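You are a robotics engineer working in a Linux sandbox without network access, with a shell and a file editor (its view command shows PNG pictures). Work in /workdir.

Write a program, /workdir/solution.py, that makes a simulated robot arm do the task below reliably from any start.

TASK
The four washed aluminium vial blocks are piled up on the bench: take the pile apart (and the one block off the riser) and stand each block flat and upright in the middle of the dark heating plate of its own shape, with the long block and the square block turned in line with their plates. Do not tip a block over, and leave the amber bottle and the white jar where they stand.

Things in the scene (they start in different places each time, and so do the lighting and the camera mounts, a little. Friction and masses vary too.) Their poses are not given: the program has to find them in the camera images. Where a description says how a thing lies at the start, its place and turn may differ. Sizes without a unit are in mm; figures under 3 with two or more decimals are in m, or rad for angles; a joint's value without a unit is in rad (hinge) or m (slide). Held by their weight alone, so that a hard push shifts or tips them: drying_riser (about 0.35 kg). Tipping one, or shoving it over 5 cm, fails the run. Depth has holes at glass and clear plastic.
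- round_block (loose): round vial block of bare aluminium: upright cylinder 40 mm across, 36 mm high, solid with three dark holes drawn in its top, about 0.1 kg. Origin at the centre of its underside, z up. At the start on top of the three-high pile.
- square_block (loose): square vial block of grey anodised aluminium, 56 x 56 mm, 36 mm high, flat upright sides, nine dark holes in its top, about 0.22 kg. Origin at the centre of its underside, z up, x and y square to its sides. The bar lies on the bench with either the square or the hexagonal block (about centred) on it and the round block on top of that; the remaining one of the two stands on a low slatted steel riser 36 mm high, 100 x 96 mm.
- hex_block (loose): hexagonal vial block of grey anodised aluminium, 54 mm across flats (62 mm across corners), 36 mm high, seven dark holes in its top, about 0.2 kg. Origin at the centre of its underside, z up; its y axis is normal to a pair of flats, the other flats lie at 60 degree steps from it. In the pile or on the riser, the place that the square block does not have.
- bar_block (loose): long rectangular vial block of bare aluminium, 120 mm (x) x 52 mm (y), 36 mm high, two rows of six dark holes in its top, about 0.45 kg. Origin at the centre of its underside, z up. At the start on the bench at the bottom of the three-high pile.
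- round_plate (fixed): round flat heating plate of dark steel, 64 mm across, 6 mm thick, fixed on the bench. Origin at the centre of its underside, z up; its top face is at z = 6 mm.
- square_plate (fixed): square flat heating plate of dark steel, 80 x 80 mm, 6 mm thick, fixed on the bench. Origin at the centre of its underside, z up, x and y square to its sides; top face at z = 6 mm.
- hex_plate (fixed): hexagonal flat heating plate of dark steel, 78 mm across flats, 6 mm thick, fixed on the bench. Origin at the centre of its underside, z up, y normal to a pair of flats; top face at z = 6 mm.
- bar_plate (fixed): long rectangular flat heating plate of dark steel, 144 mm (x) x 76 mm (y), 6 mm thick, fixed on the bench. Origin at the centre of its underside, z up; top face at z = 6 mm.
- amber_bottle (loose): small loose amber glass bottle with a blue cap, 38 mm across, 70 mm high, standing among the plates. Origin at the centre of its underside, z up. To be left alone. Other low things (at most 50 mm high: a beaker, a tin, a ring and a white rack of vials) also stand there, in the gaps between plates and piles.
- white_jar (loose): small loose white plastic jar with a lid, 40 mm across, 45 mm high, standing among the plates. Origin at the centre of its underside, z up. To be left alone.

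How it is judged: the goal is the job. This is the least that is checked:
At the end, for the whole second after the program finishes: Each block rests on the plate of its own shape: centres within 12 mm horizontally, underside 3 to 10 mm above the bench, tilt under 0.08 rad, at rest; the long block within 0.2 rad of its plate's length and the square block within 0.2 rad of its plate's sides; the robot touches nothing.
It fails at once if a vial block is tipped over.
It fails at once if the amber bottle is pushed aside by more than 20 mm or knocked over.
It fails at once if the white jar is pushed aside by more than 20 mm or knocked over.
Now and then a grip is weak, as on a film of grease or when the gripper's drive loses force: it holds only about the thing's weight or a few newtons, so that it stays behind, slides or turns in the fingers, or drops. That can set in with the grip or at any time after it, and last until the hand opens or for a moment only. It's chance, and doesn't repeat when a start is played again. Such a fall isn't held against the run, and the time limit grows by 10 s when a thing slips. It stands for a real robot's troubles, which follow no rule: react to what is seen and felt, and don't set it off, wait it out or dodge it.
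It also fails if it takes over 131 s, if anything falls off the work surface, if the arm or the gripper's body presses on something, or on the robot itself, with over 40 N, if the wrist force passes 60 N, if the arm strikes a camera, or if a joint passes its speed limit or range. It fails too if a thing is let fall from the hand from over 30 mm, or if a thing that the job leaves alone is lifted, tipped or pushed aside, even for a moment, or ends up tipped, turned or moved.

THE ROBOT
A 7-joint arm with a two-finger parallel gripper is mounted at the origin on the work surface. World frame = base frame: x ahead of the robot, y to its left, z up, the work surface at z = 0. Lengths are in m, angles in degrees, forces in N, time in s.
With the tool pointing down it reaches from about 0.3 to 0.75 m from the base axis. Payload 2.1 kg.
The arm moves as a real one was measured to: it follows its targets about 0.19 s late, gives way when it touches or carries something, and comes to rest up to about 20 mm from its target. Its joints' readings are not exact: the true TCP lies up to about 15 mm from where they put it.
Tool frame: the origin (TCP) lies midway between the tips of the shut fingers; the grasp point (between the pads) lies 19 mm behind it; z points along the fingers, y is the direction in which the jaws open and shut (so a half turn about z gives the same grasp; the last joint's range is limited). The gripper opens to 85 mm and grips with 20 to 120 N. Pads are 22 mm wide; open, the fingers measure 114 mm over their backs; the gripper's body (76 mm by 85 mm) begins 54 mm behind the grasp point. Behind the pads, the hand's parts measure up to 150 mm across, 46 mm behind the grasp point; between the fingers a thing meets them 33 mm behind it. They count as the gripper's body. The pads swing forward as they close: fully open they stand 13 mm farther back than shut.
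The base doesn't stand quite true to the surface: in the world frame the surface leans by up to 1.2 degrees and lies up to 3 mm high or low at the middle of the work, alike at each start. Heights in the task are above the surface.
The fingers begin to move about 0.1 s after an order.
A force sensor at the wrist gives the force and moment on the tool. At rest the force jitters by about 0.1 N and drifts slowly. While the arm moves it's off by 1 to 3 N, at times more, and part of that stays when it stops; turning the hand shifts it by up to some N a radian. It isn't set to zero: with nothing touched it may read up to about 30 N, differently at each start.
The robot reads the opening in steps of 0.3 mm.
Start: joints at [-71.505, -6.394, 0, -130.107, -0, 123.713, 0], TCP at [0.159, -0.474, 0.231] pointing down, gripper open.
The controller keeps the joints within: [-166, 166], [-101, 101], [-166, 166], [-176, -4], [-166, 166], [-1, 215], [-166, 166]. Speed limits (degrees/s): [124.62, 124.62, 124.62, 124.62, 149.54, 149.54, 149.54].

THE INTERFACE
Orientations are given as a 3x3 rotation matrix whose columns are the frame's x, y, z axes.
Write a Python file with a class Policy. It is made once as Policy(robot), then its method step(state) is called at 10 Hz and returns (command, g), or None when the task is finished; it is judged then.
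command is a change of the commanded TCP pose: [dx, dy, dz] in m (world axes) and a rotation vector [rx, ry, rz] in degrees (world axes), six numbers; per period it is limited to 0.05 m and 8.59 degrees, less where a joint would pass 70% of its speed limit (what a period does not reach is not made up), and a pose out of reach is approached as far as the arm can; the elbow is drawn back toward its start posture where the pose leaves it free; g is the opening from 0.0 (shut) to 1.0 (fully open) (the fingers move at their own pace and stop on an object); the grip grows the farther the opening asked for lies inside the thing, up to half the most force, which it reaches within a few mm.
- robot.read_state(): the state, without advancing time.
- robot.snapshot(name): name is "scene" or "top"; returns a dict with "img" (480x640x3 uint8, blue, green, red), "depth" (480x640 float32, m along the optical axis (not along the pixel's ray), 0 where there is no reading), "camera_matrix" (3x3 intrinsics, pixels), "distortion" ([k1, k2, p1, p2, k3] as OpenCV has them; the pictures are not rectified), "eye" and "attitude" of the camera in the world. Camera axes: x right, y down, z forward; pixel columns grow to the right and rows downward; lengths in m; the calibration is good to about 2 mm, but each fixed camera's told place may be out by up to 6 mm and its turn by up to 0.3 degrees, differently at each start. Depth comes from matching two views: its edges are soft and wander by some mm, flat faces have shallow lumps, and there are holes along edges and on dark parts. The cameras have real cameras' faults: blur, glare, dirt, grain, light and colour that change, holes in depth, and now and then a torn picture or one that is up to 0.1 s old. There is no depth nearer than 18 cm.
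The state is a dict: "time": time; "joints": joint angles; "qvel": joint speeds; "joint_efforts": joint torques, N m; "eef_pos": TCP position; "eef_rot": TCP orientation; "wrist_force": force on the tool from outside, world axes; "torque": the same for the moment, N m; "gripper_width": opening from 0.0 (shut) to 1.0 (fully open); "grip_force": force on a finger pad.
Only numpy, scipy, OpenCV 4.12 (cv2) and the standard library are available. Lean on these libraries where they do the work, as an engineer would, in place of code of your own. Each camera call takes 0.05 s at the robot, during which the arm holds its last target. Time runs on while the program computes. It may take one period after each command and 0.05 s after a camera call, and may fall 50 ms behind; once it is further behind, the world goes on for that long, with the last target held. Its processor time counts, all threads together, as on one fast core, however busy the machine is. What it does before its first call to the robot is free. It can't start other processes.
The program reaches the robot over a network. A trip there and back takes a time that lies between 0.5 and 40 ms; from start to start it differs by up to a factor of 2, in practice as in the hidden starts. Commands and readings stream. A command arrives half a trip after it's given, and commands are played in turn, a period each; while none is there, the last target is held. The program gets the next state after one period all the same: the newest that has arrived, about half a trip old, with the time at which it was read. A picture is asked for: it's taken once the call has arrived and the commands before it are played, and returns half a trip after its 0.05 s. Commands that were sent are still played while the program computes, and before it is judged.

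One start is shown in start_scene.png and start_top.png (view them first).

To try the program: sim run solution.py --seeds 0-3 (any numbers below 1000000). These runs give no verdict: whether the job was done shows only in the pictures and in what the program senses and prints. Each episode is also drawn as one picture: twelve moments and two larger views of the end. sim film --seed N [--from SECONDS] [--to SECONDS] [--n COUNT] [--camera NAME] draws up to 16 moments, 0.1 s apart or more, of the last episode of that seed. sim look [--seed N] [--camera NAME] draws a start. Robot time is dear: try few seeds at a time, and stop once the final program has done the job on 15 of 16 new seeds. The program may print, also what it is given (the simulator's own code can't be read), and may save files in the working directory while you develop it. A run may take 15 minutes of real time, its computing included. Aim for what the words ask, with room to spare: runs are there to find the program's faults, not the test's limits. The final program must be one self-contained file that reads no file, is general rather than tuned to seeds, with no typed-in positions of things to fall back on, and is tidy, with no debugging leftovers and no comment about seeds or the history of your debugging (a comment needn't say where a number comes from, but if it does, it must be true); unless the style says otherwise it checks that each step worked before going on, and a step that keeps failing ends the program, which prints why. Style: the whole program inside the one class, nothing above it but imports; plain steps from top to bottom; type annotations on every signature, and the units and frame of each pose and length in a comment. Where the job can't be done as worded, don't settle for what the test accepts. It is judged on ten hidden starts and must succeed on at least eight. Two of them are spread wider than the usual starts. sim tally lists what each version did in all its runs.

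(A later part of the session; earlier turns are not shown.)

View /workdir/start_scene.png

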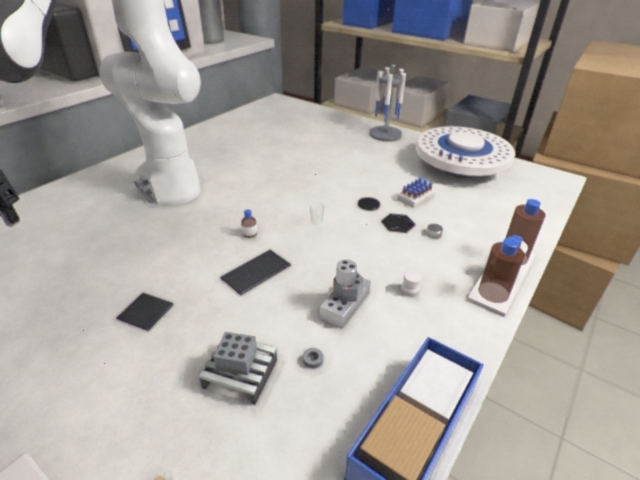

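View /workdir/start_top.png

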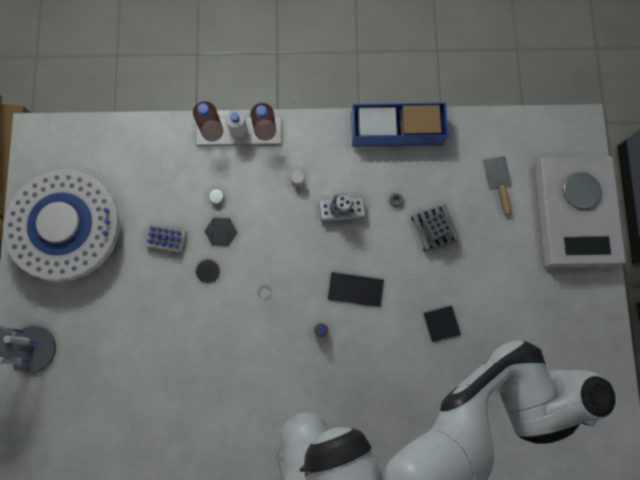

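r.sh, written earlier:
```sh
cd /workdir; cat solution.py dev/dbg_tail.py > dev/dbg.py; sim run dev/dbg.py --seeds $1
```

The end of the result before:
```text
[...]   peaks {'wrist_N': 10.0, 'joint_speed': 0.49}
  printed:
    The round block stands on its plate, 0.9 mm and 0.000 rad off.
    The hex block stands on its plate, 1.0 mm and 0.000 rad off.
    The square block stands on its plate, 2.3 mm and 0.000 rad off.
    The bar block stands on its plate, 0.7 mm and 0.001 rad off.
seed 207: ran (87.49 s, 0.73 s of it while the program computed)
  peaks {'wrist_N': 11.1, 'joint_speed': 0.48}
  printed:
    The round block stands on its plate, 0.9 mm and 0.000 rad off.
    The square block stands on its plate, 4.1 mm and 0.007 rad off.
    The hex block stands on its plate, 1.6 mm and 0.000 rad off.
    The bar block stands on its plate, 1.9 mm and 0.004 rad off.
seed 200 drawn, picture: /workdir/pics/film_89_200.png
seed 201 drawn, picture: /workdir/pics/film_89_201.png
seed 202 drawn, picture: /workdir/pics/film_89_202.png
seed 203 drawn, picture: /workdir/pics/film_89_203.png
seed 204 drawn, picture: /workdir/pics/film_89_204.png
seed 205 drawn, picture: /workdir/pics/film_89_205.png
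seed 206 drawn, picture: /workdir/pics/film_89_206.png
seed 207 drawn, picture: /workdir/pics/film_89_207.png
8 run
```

```bash
cd /workdir; cp pics/film_89_205.png pics/keep205.png; sh dev/r.sh 205 | cut -c1-200; python3 - <<'E'
import pickle,glob,os
f=max(glob.glob('data/run_*'),key=os.path.getmtime);L=pickle.load(open(f,'rb'))['log']
print([(round(l['t'],1),round(l['gf']),round(l['w']*1e3,1)) for l in L if l['gf']>1 and l['t']>14][:40])
E
```

View /workdir/pics/film_89_202.png

```text
seed 205: ran (90.38 s, 0.73 s of it while the program computed)
  peaks (forces smoothed over 0.04 s; joint_speed as a share of its limit): {'wrist_N': 12.3, 'joint_speed': 0.54}
  printed:
    tag 21313203
    cal 12.9 [-6.5  2.6 -2.8] [1.1, 3.3, 2.2, 2.7, 0.9, 4.9]
    The grip on the round block is weak, so it is let go where it stood.
    The round block stands on its plate, 0.7 mm and 0.000 rad off.
    The square block stands on its plate, 2.0 mm and 0.002 rad off.
    The hex block stands on its plate, 0.8 mm and 0.000 rad off.
    The bar block stands on its plate, 1.5 mm and 0.004 rad off.
    rooms [84, 51, 52, 107, 72, 42, 41, 55] touch [68, -1, -2, 0, 6]
    dips [(50.1, 50), (50.2, 49), (50.4, 49), (50.5, 50), (50.5, 50), (50.6, 50), (50.8, 50), (50.9, 50), (51.0, 50), (51.0, 50), (51.1, 50), (51.2, 50), (51.4, 49), (51.5, 49), (51.5, 49), (51.6, 49)
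seed 205 drawn, picture: /workdir/pics/film_90_205.png
1 run
[(19.4, 60, 38.7), (19.5, 60, 38.7), (19.6, 62, 38.7), (19.7, 31, 38.9), (19.8, 28, 39.2), (19.9, 28, 39.2), (20.0, 28, 39.2), (20.1, 28, 39.2), (20.2, 28, 39.2), (20.3, 28, 39.2), (20.4, 28, 39.2), (20.5, 28, 39.2), (20.6, 28, 39.2), (20.7, 28, 39.2), (20.8, 28, 39.2), (20.9, 28, 39.2), (21.0, 28, 39.2), (21.1, 28, 39.2), (21.2, 28, 39.2), (21.3, 28, 39.2), (21.4, 28, 39.2), (21.5, 28, 39.2), (21.6, 28, 39.2), (21.7, 28, 39.2), (21.8, 28, 39.2), (21.9, 28, 39.2), (22.0, 28, 39.2), (22.1, 28, 39.2), (22.2, 28, 39.2), (22.3, 28, 39.2), (22.4, 28, 39.2), (22.5, 28, 39.2), (22.6, 28, 39.2), (22.7, 28, 39.2), (22.8, 28, 39.2), (22.9, 28, 39.2), (23.0, 28, 39.2), (23.1, 28, 39.2), (23.2, 28, 39.2), (23.3, 28, 39.2)]
```

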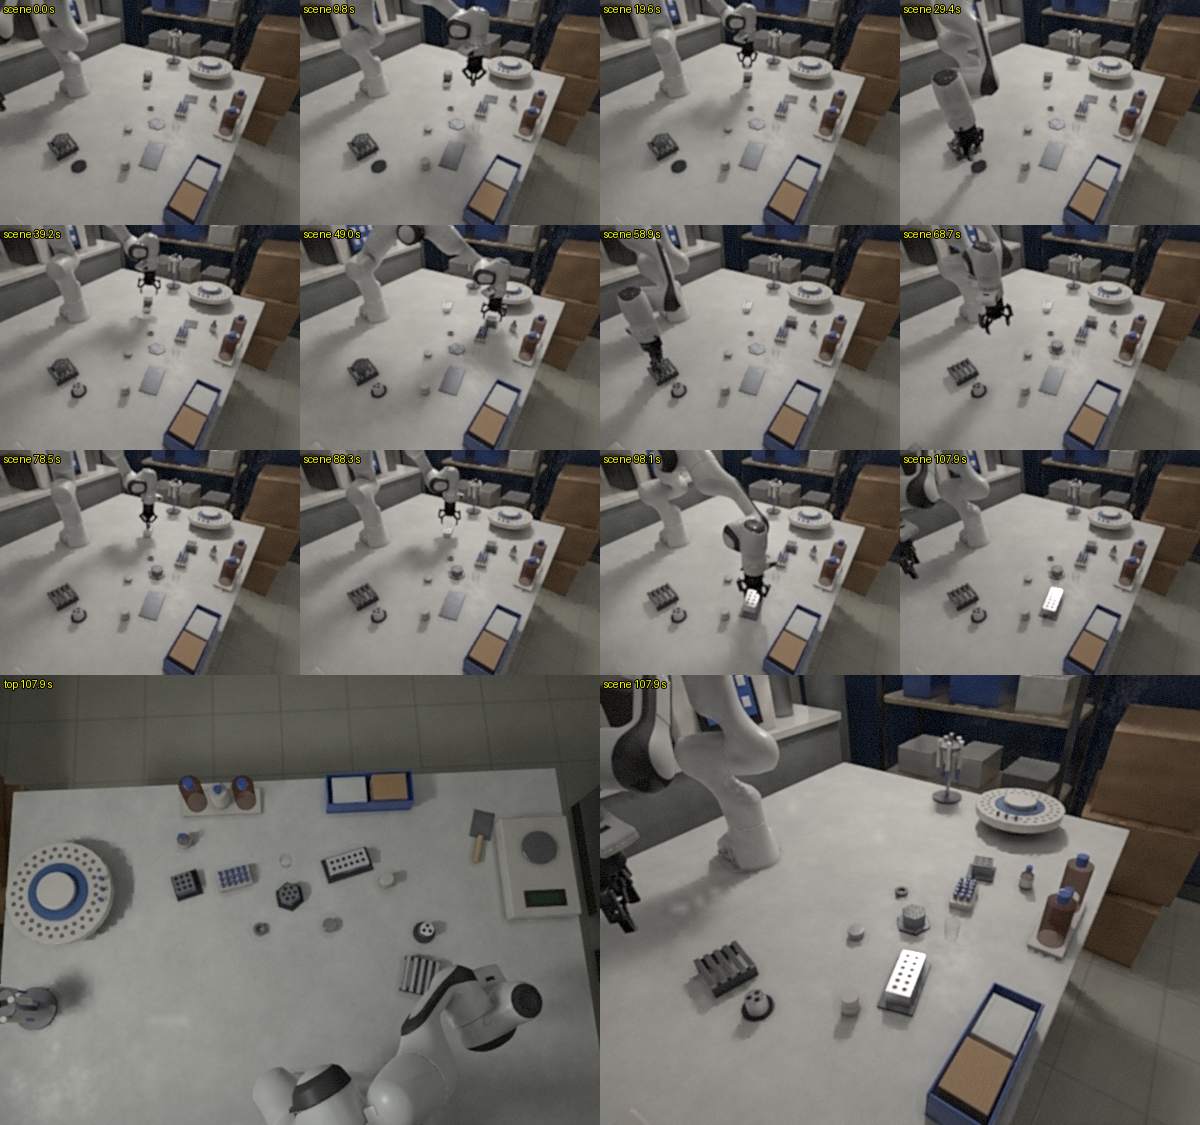

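```bash
cd /workdir; sim run solution.py --seeds 208-215 | sed 's/peaks (.*):/peaks/' | grep -v drawn; python3 - <<'E'
import cv2,glob,numpy as np
for n,rng in(('a',range(200,208)),('b',range(208,216))):
    t=[]
    for s in rng:
        f=sorted(glob.glob('pics/film_*_%d.png'%s));f=f[0] if s==205 else f[-1]
        im=cv2.imread(f);x=np.hstack([im[675+90:675+350,90:540],cv2.resize(im[675+130:675+430,680:1160],(416,260))]);x=cv2.normalize(x,None,0,255,32);cv2.putText(x,str(s),(4,18),0,.6,(0,255,255),2);t.append(x)
    cv2.imwrite('pics/end_%s.png'%n,np.vstack([np.hstack(t[i:i+2]) for i in range(0,8,2)]))
E
sim tally | tail -30
```

View /workdir/pics/end_a.png

View /workdir/pics/end_b.png

```text
seed 208: ran (105.8 s, 0.88 s of it while the program computed)
  peaks {'wrist_N': 11.58, 'joint_speed': 0.56}
  printed:
    The round block stands on its plate, 5.8 mm and 0.000 rad off.
    The hex block stands on its plate, 0.9 mm and 0.000 rad off.
    The square block stands on its plate, 4.2 mm and 0.003 rad off.
    The bar block stands on its plate, 1.8 mm and 0.006 rad off.
seed 209: ran (84.19 s, 0.79 s of it while the program computed)
  peaks {'wrist_N': 10.32, 'joint_speed': 0.58}
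  printed:
    The round block stands on its plate, 3.9 mm and 0.000 rad off.
    The hex block stands on its plate, 2.7 mm and 0.000 rad off.
    The square block stands on its plate, 2.0 mm and 0.004 rad off.
    The bar block stands on its plate, 0.9 mm and 0.000 rad off.
seed 210: ran (84.31 s, 0.78 s of it while the program computed)
  peaks {'wrist_N': 10.91, 'joint_speed': 0.54}
  printed:
    The round block stands on its plate, 0.9 mm and 0.000 rad off.
    The hex block stands on its plate, 2.1 mm and 0.000 rad off.
    The square block stands on its plate, 5.8 mm and 0.010 rad off.
    The bar block stands on its plate, 2.1 mm and 0.006 rad off.
seed 211: ran (97.62 s, 0.77 s of it while the program computed)
  peaks {'wrist_N': 11.16, 'joint_speed': 0.5}
  printed:
    The square block slipped out of the fingers on its way to the plate.
    The round block stands on its plate, 0.7 mm and 0.000 rad off.
    The hex block stands on its plate, 1.5 mm and 0.000 rad off.
    The square block stands on its plate, 1.4 mm and 0.006 rad off.
    The bar block stands on its plate, 1.4 mm and 0.009 rad off.
seed 212: ran (97.75 s, 0.79 s of it while the program computed)
  peaks {'wrist_N': 11.37, 'joint_speed': 0.53}
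  printed:
    The round block stands on its plate, 3.7 mm and 0.000 rad off.
    The square block stands on its plate, 1.5 mm and 0.001 rad off.
    The hex block stands on its plate, 2.0 mm and 0.000 rad off.
    The bar block stands on its plate, 1.4 mm and 0.014 rad off.
seed 213: ran (85.64 s, 0.73 s of it while the program computed)
  peaks {'wrist_N': 11.07, 'joint_speed': 0.54}
  printed:
    The round block stands on its plate, 4.3 mm and 0.000 rad off.
    The square block stands on its plate, 0.5 mm and 0.001 rad off.
    The hex block stands on its plate, 1.0 mm and 0.000 rad off.
    The bar block stands on its plate, 4.6 mm and 0.002 rad off.
seed 214: ran (83.76 s, 0.72 s of it while the program computed)
  peaks {'wrist_N': 11.58, 'joint_speed': 0.53}
  printed:
    The grip on the square block is weak, so it is let go where it stood.
    The round block stands on its plate, 2.6 mm and 0.000 rad off.
    The square block stands on its plate, 4.1 mm and 0.006 rad off.
    The hex block stands on its plate, 0.8 mm and 0.000 rad off.
    The bar block stands on its plate, 2.2 mm and 0.009 rad off.
seed 215: ran (81.65 s, 0.72 s of it while the program computed)
  peaks {'wrist_N': 10.39, 'joint_speed': 0.5}
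  printed:
    The round block stands on its plate, 1.7 mm and 0.000 rad off.
    The hex block stands on its plate, 3.9 mm and 0.000 rad off.
    The square block stands on its plate, 2.8 mm and 0.007 rad off.
    The bar block stands on its plate, 2.9 mm and 0.002 rad off.
8 run
versions 1-1: 2 runs
version 2, dev/cap.py: 12 runs, on seeds 2-13; peak wrist force 0 N, highest fall 0 mm, largest shift of a thing to be left alone 0 mm
version 3, dev/exp.py: 2 runs, on seeds 0-1; peak wrist force 1 N, highest fall 0 mm, largest shift of a thing to be left alone 0 mm
version 4, dev/exp2.py: 3 runs, on seeds 0-2; peak wrist force 2 N, highest fall 0 mm, largest shift of a thing to be left alone 0 mm
version 5, dev/dbg.py: 1 runs, on seeds 0; peak wrist force 12 N, highest fall 0 mm, largest shift of a thing to be left alone 0 mm
version 6, dev/dbg.py: 2 runs, on seeds 0-1; peak wrist force 12 N, highest fall 0 mm, largest shift of a thing to be left alone 0 mm
version 7, dev/dbg.py: 6 runs, on seeds 2-7; peak wrist force 12 N, highest fall 0 mm, largest shift of a thing to be left alone 0 mm
version 8, dev/dbg.py: 6 runs, on seeds 8-13; peak wrist force 12 N, highest fall 0 mm, largest shift of a thing to be left alone 0 mm
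version 9, dev/sv.py: 40 runs, on seeds 100-139; peak wrist force 2 N, highest fall 0 mm, largest shift of a thing to be left alone 0 mm
version 10, dev/dbg.py: 6 runs, on seeds 14-17,108,130; peak wrist force 11 N, highest fall 0 mm, largest shift of a thing to be left alone 0 mm
version 11, dev/lose.py: 1 runs, on seeds 18; peak wrist force 15 N, highest fall 0 mm, largest shift of a thing to be left alone 0 mm
version 12, solution.py as it stands: 16 runs, on seeds 200-215; peak wrist force 13 N, highest fall 10 mm, largest shift of a thing to be left alone 1 mm
version 13, dev/dbg.py: 1 runs, on seeds 205; peak wrist force 12 N, highest fall 0 mm, largest shift of a thing to be left alone 1 mm
```

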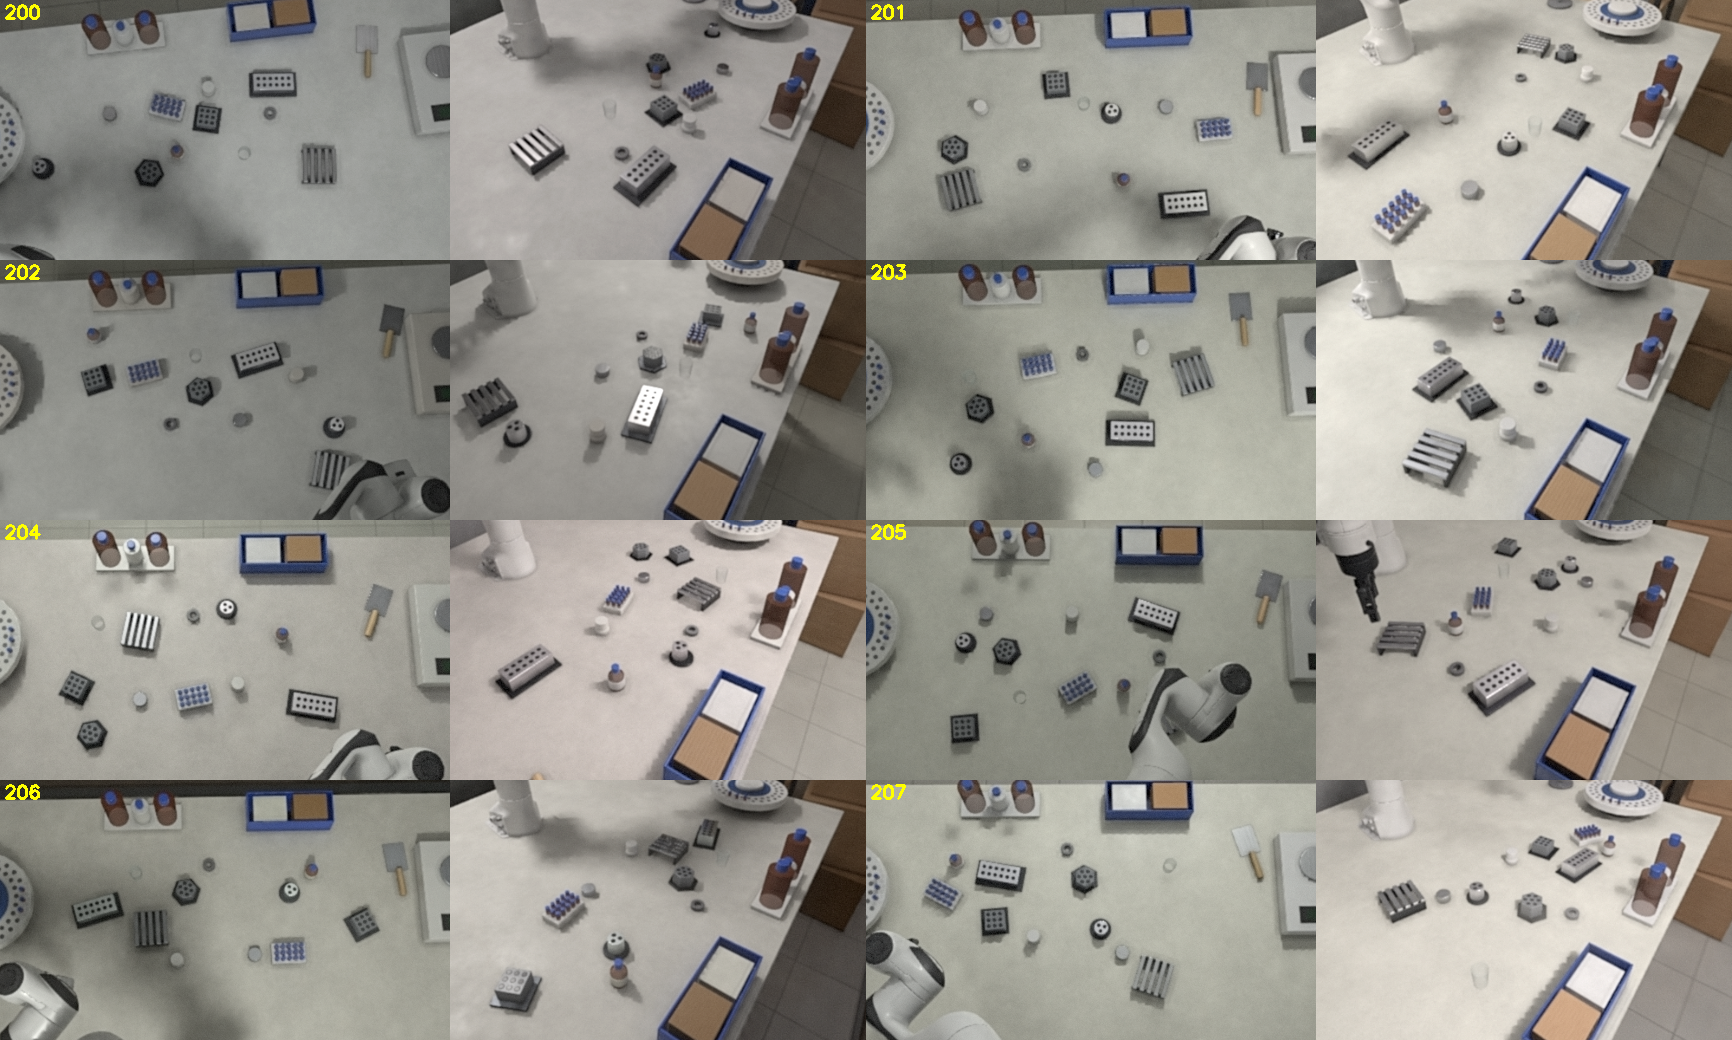

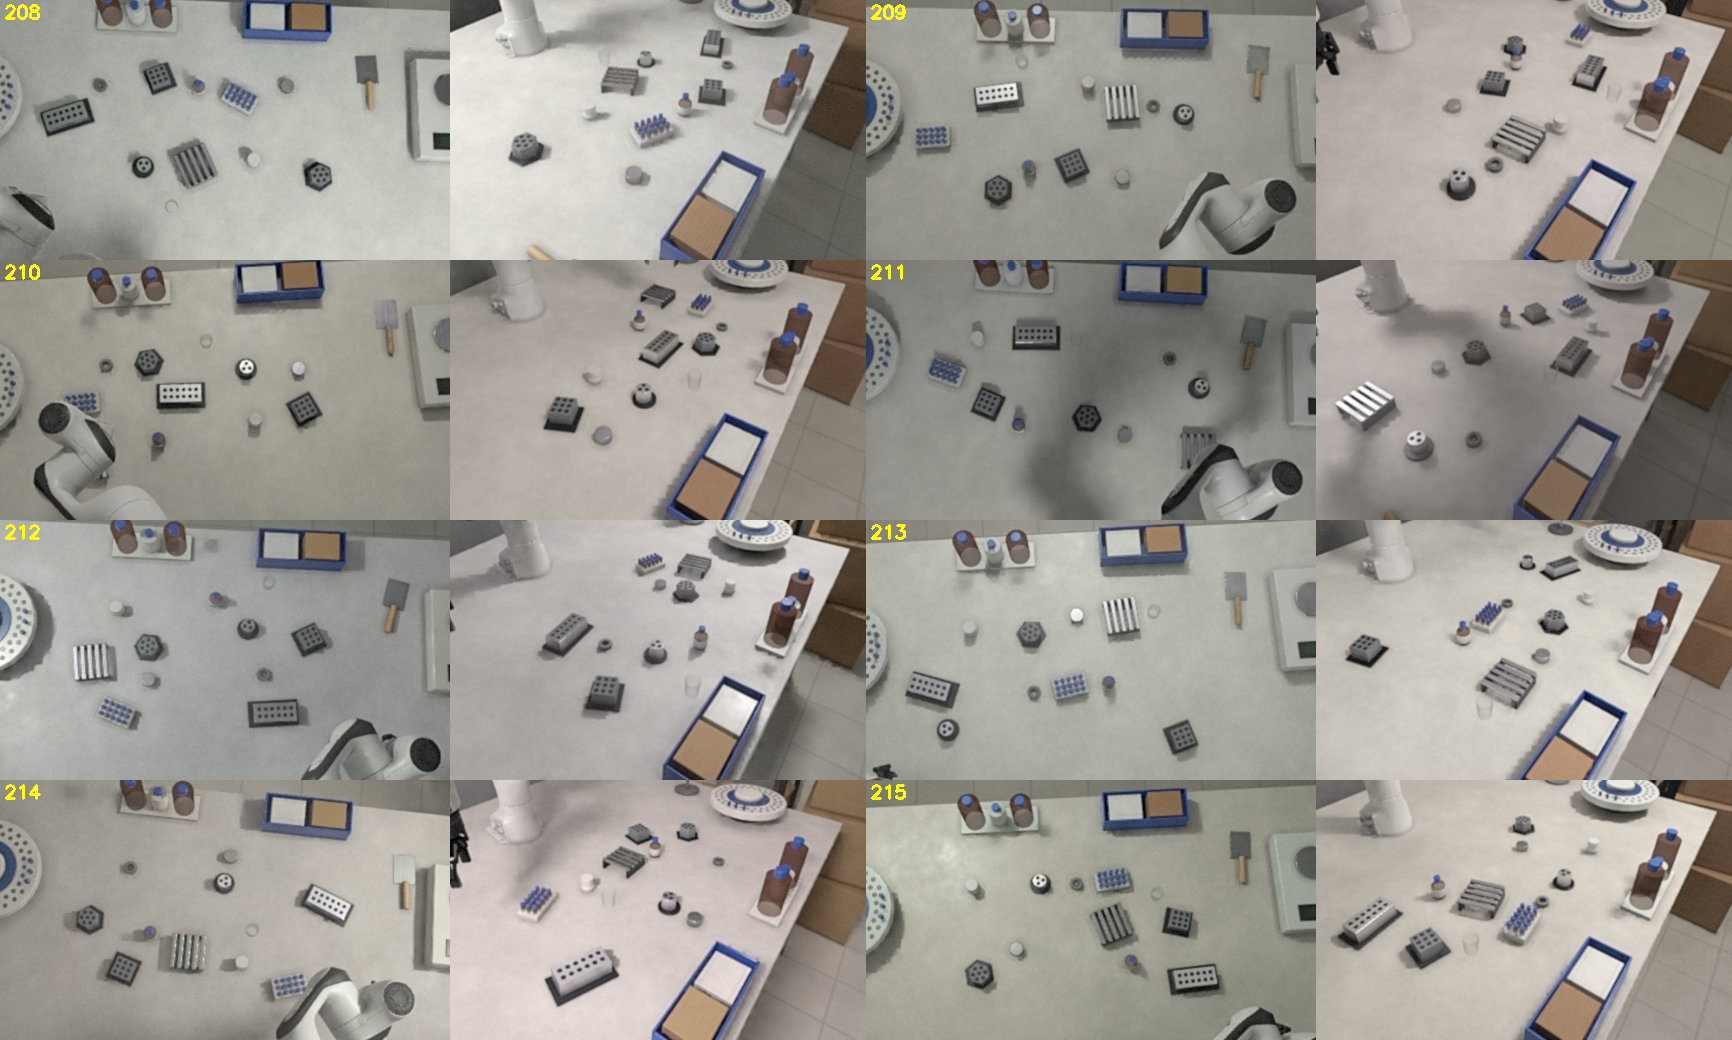

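```bash
cd /workdir; cat > dev/s.py <<'E'
import pickle,numpy as np,cv2
d=pickle.load(open('data/run_21313203.pkl','rb'));P=d['pics']
g=[p['grey'][130:370,120:520] for p in P];g=[x/cv2.GaussianBlur(x,(0,0),12) for x in g]
o=[np.clip(g[0]*140,0,255)]+[np.clip(128+(b-a)*500,0,255) for a,b in zip(g,g[1:])]+[np.clip(128+(g[-1]-g[0])*500,0,255)]
o=[cv2.resize(x.astype('u1'),None,fx=1.9,fy=1.9,interpolation=cv2.INTER_CUBIC) for x in o];print(len(o))
cv2.imwrite('pics/p.png',np.vstack([np.hstack(o[i:i+2]) for i in(0,2,4)]))
L=d['log']
for a,b in zip(L,L[1:]):
    if np.linalg.norm(b['f'][:2]-a['f'][:2])>1.8 and 'swing' not in b['n']: print(round(b['t'],1),b['goal'].round(3),(b['f']-a['f']).round(1),b['n'])
E
python3 dev/s.py
```

View /workdir/pics/p.png

```text
6
7.2 [ 0.475 -0.066  0.155 -0.842] [ 1.7 -0.9  0.2] _job/_calibrate_hand/_calibrate_hand/_wait
46.4 [ 0.577 -0.181  0.077 -2.41 ] [ 1.9 -0.4  0.1] _job/_deliver/_place
48.0 [ 0.482  0.206  0.106 -1.796] [ 1.8  0.5 -1. ] _job/_deliver/_place
63.7 [ 0.506 -0.142  0.12  -2.317] [-0.4  1.9  0.5] _job/_deliver/_place
70.2 [ 0.548  0.203  0.141 -1.725] [ 1.9  0.1 -0.8] _job/_deliver/_withdraw/_hoist
```

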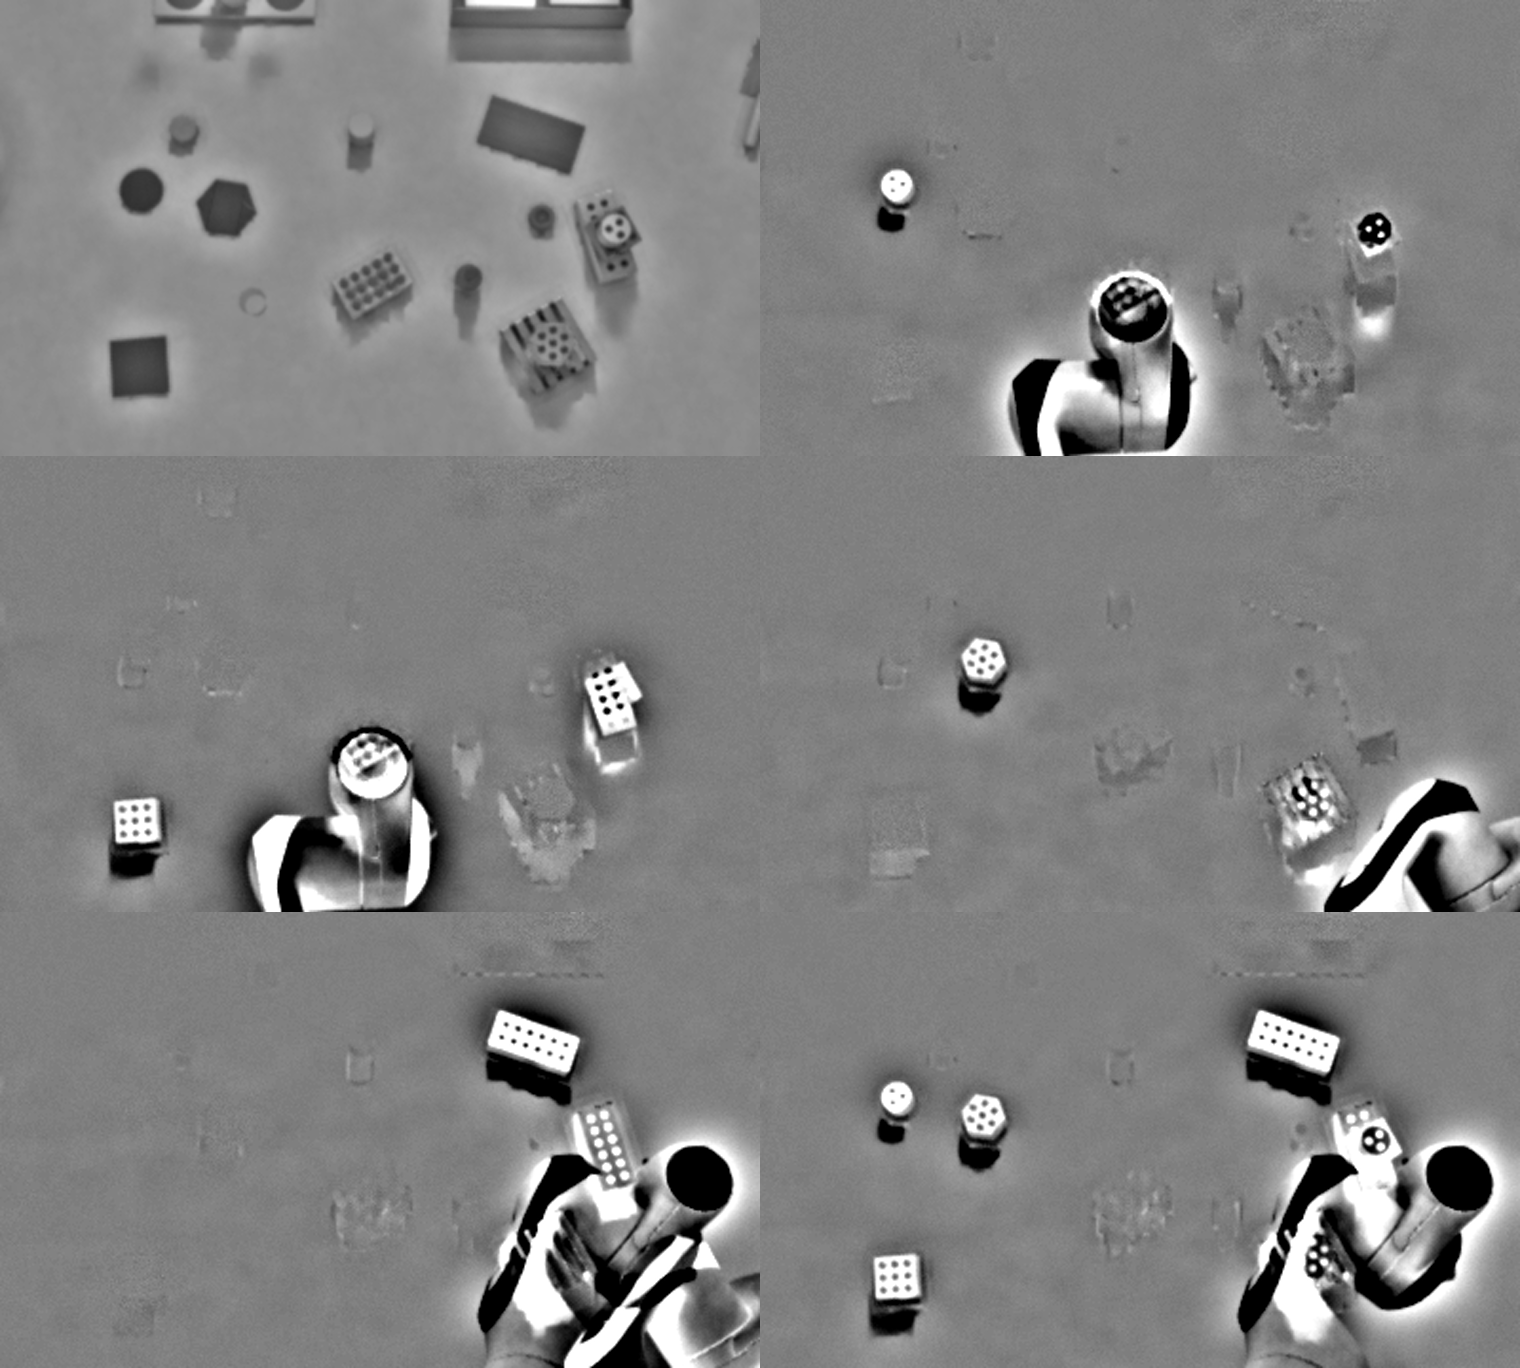

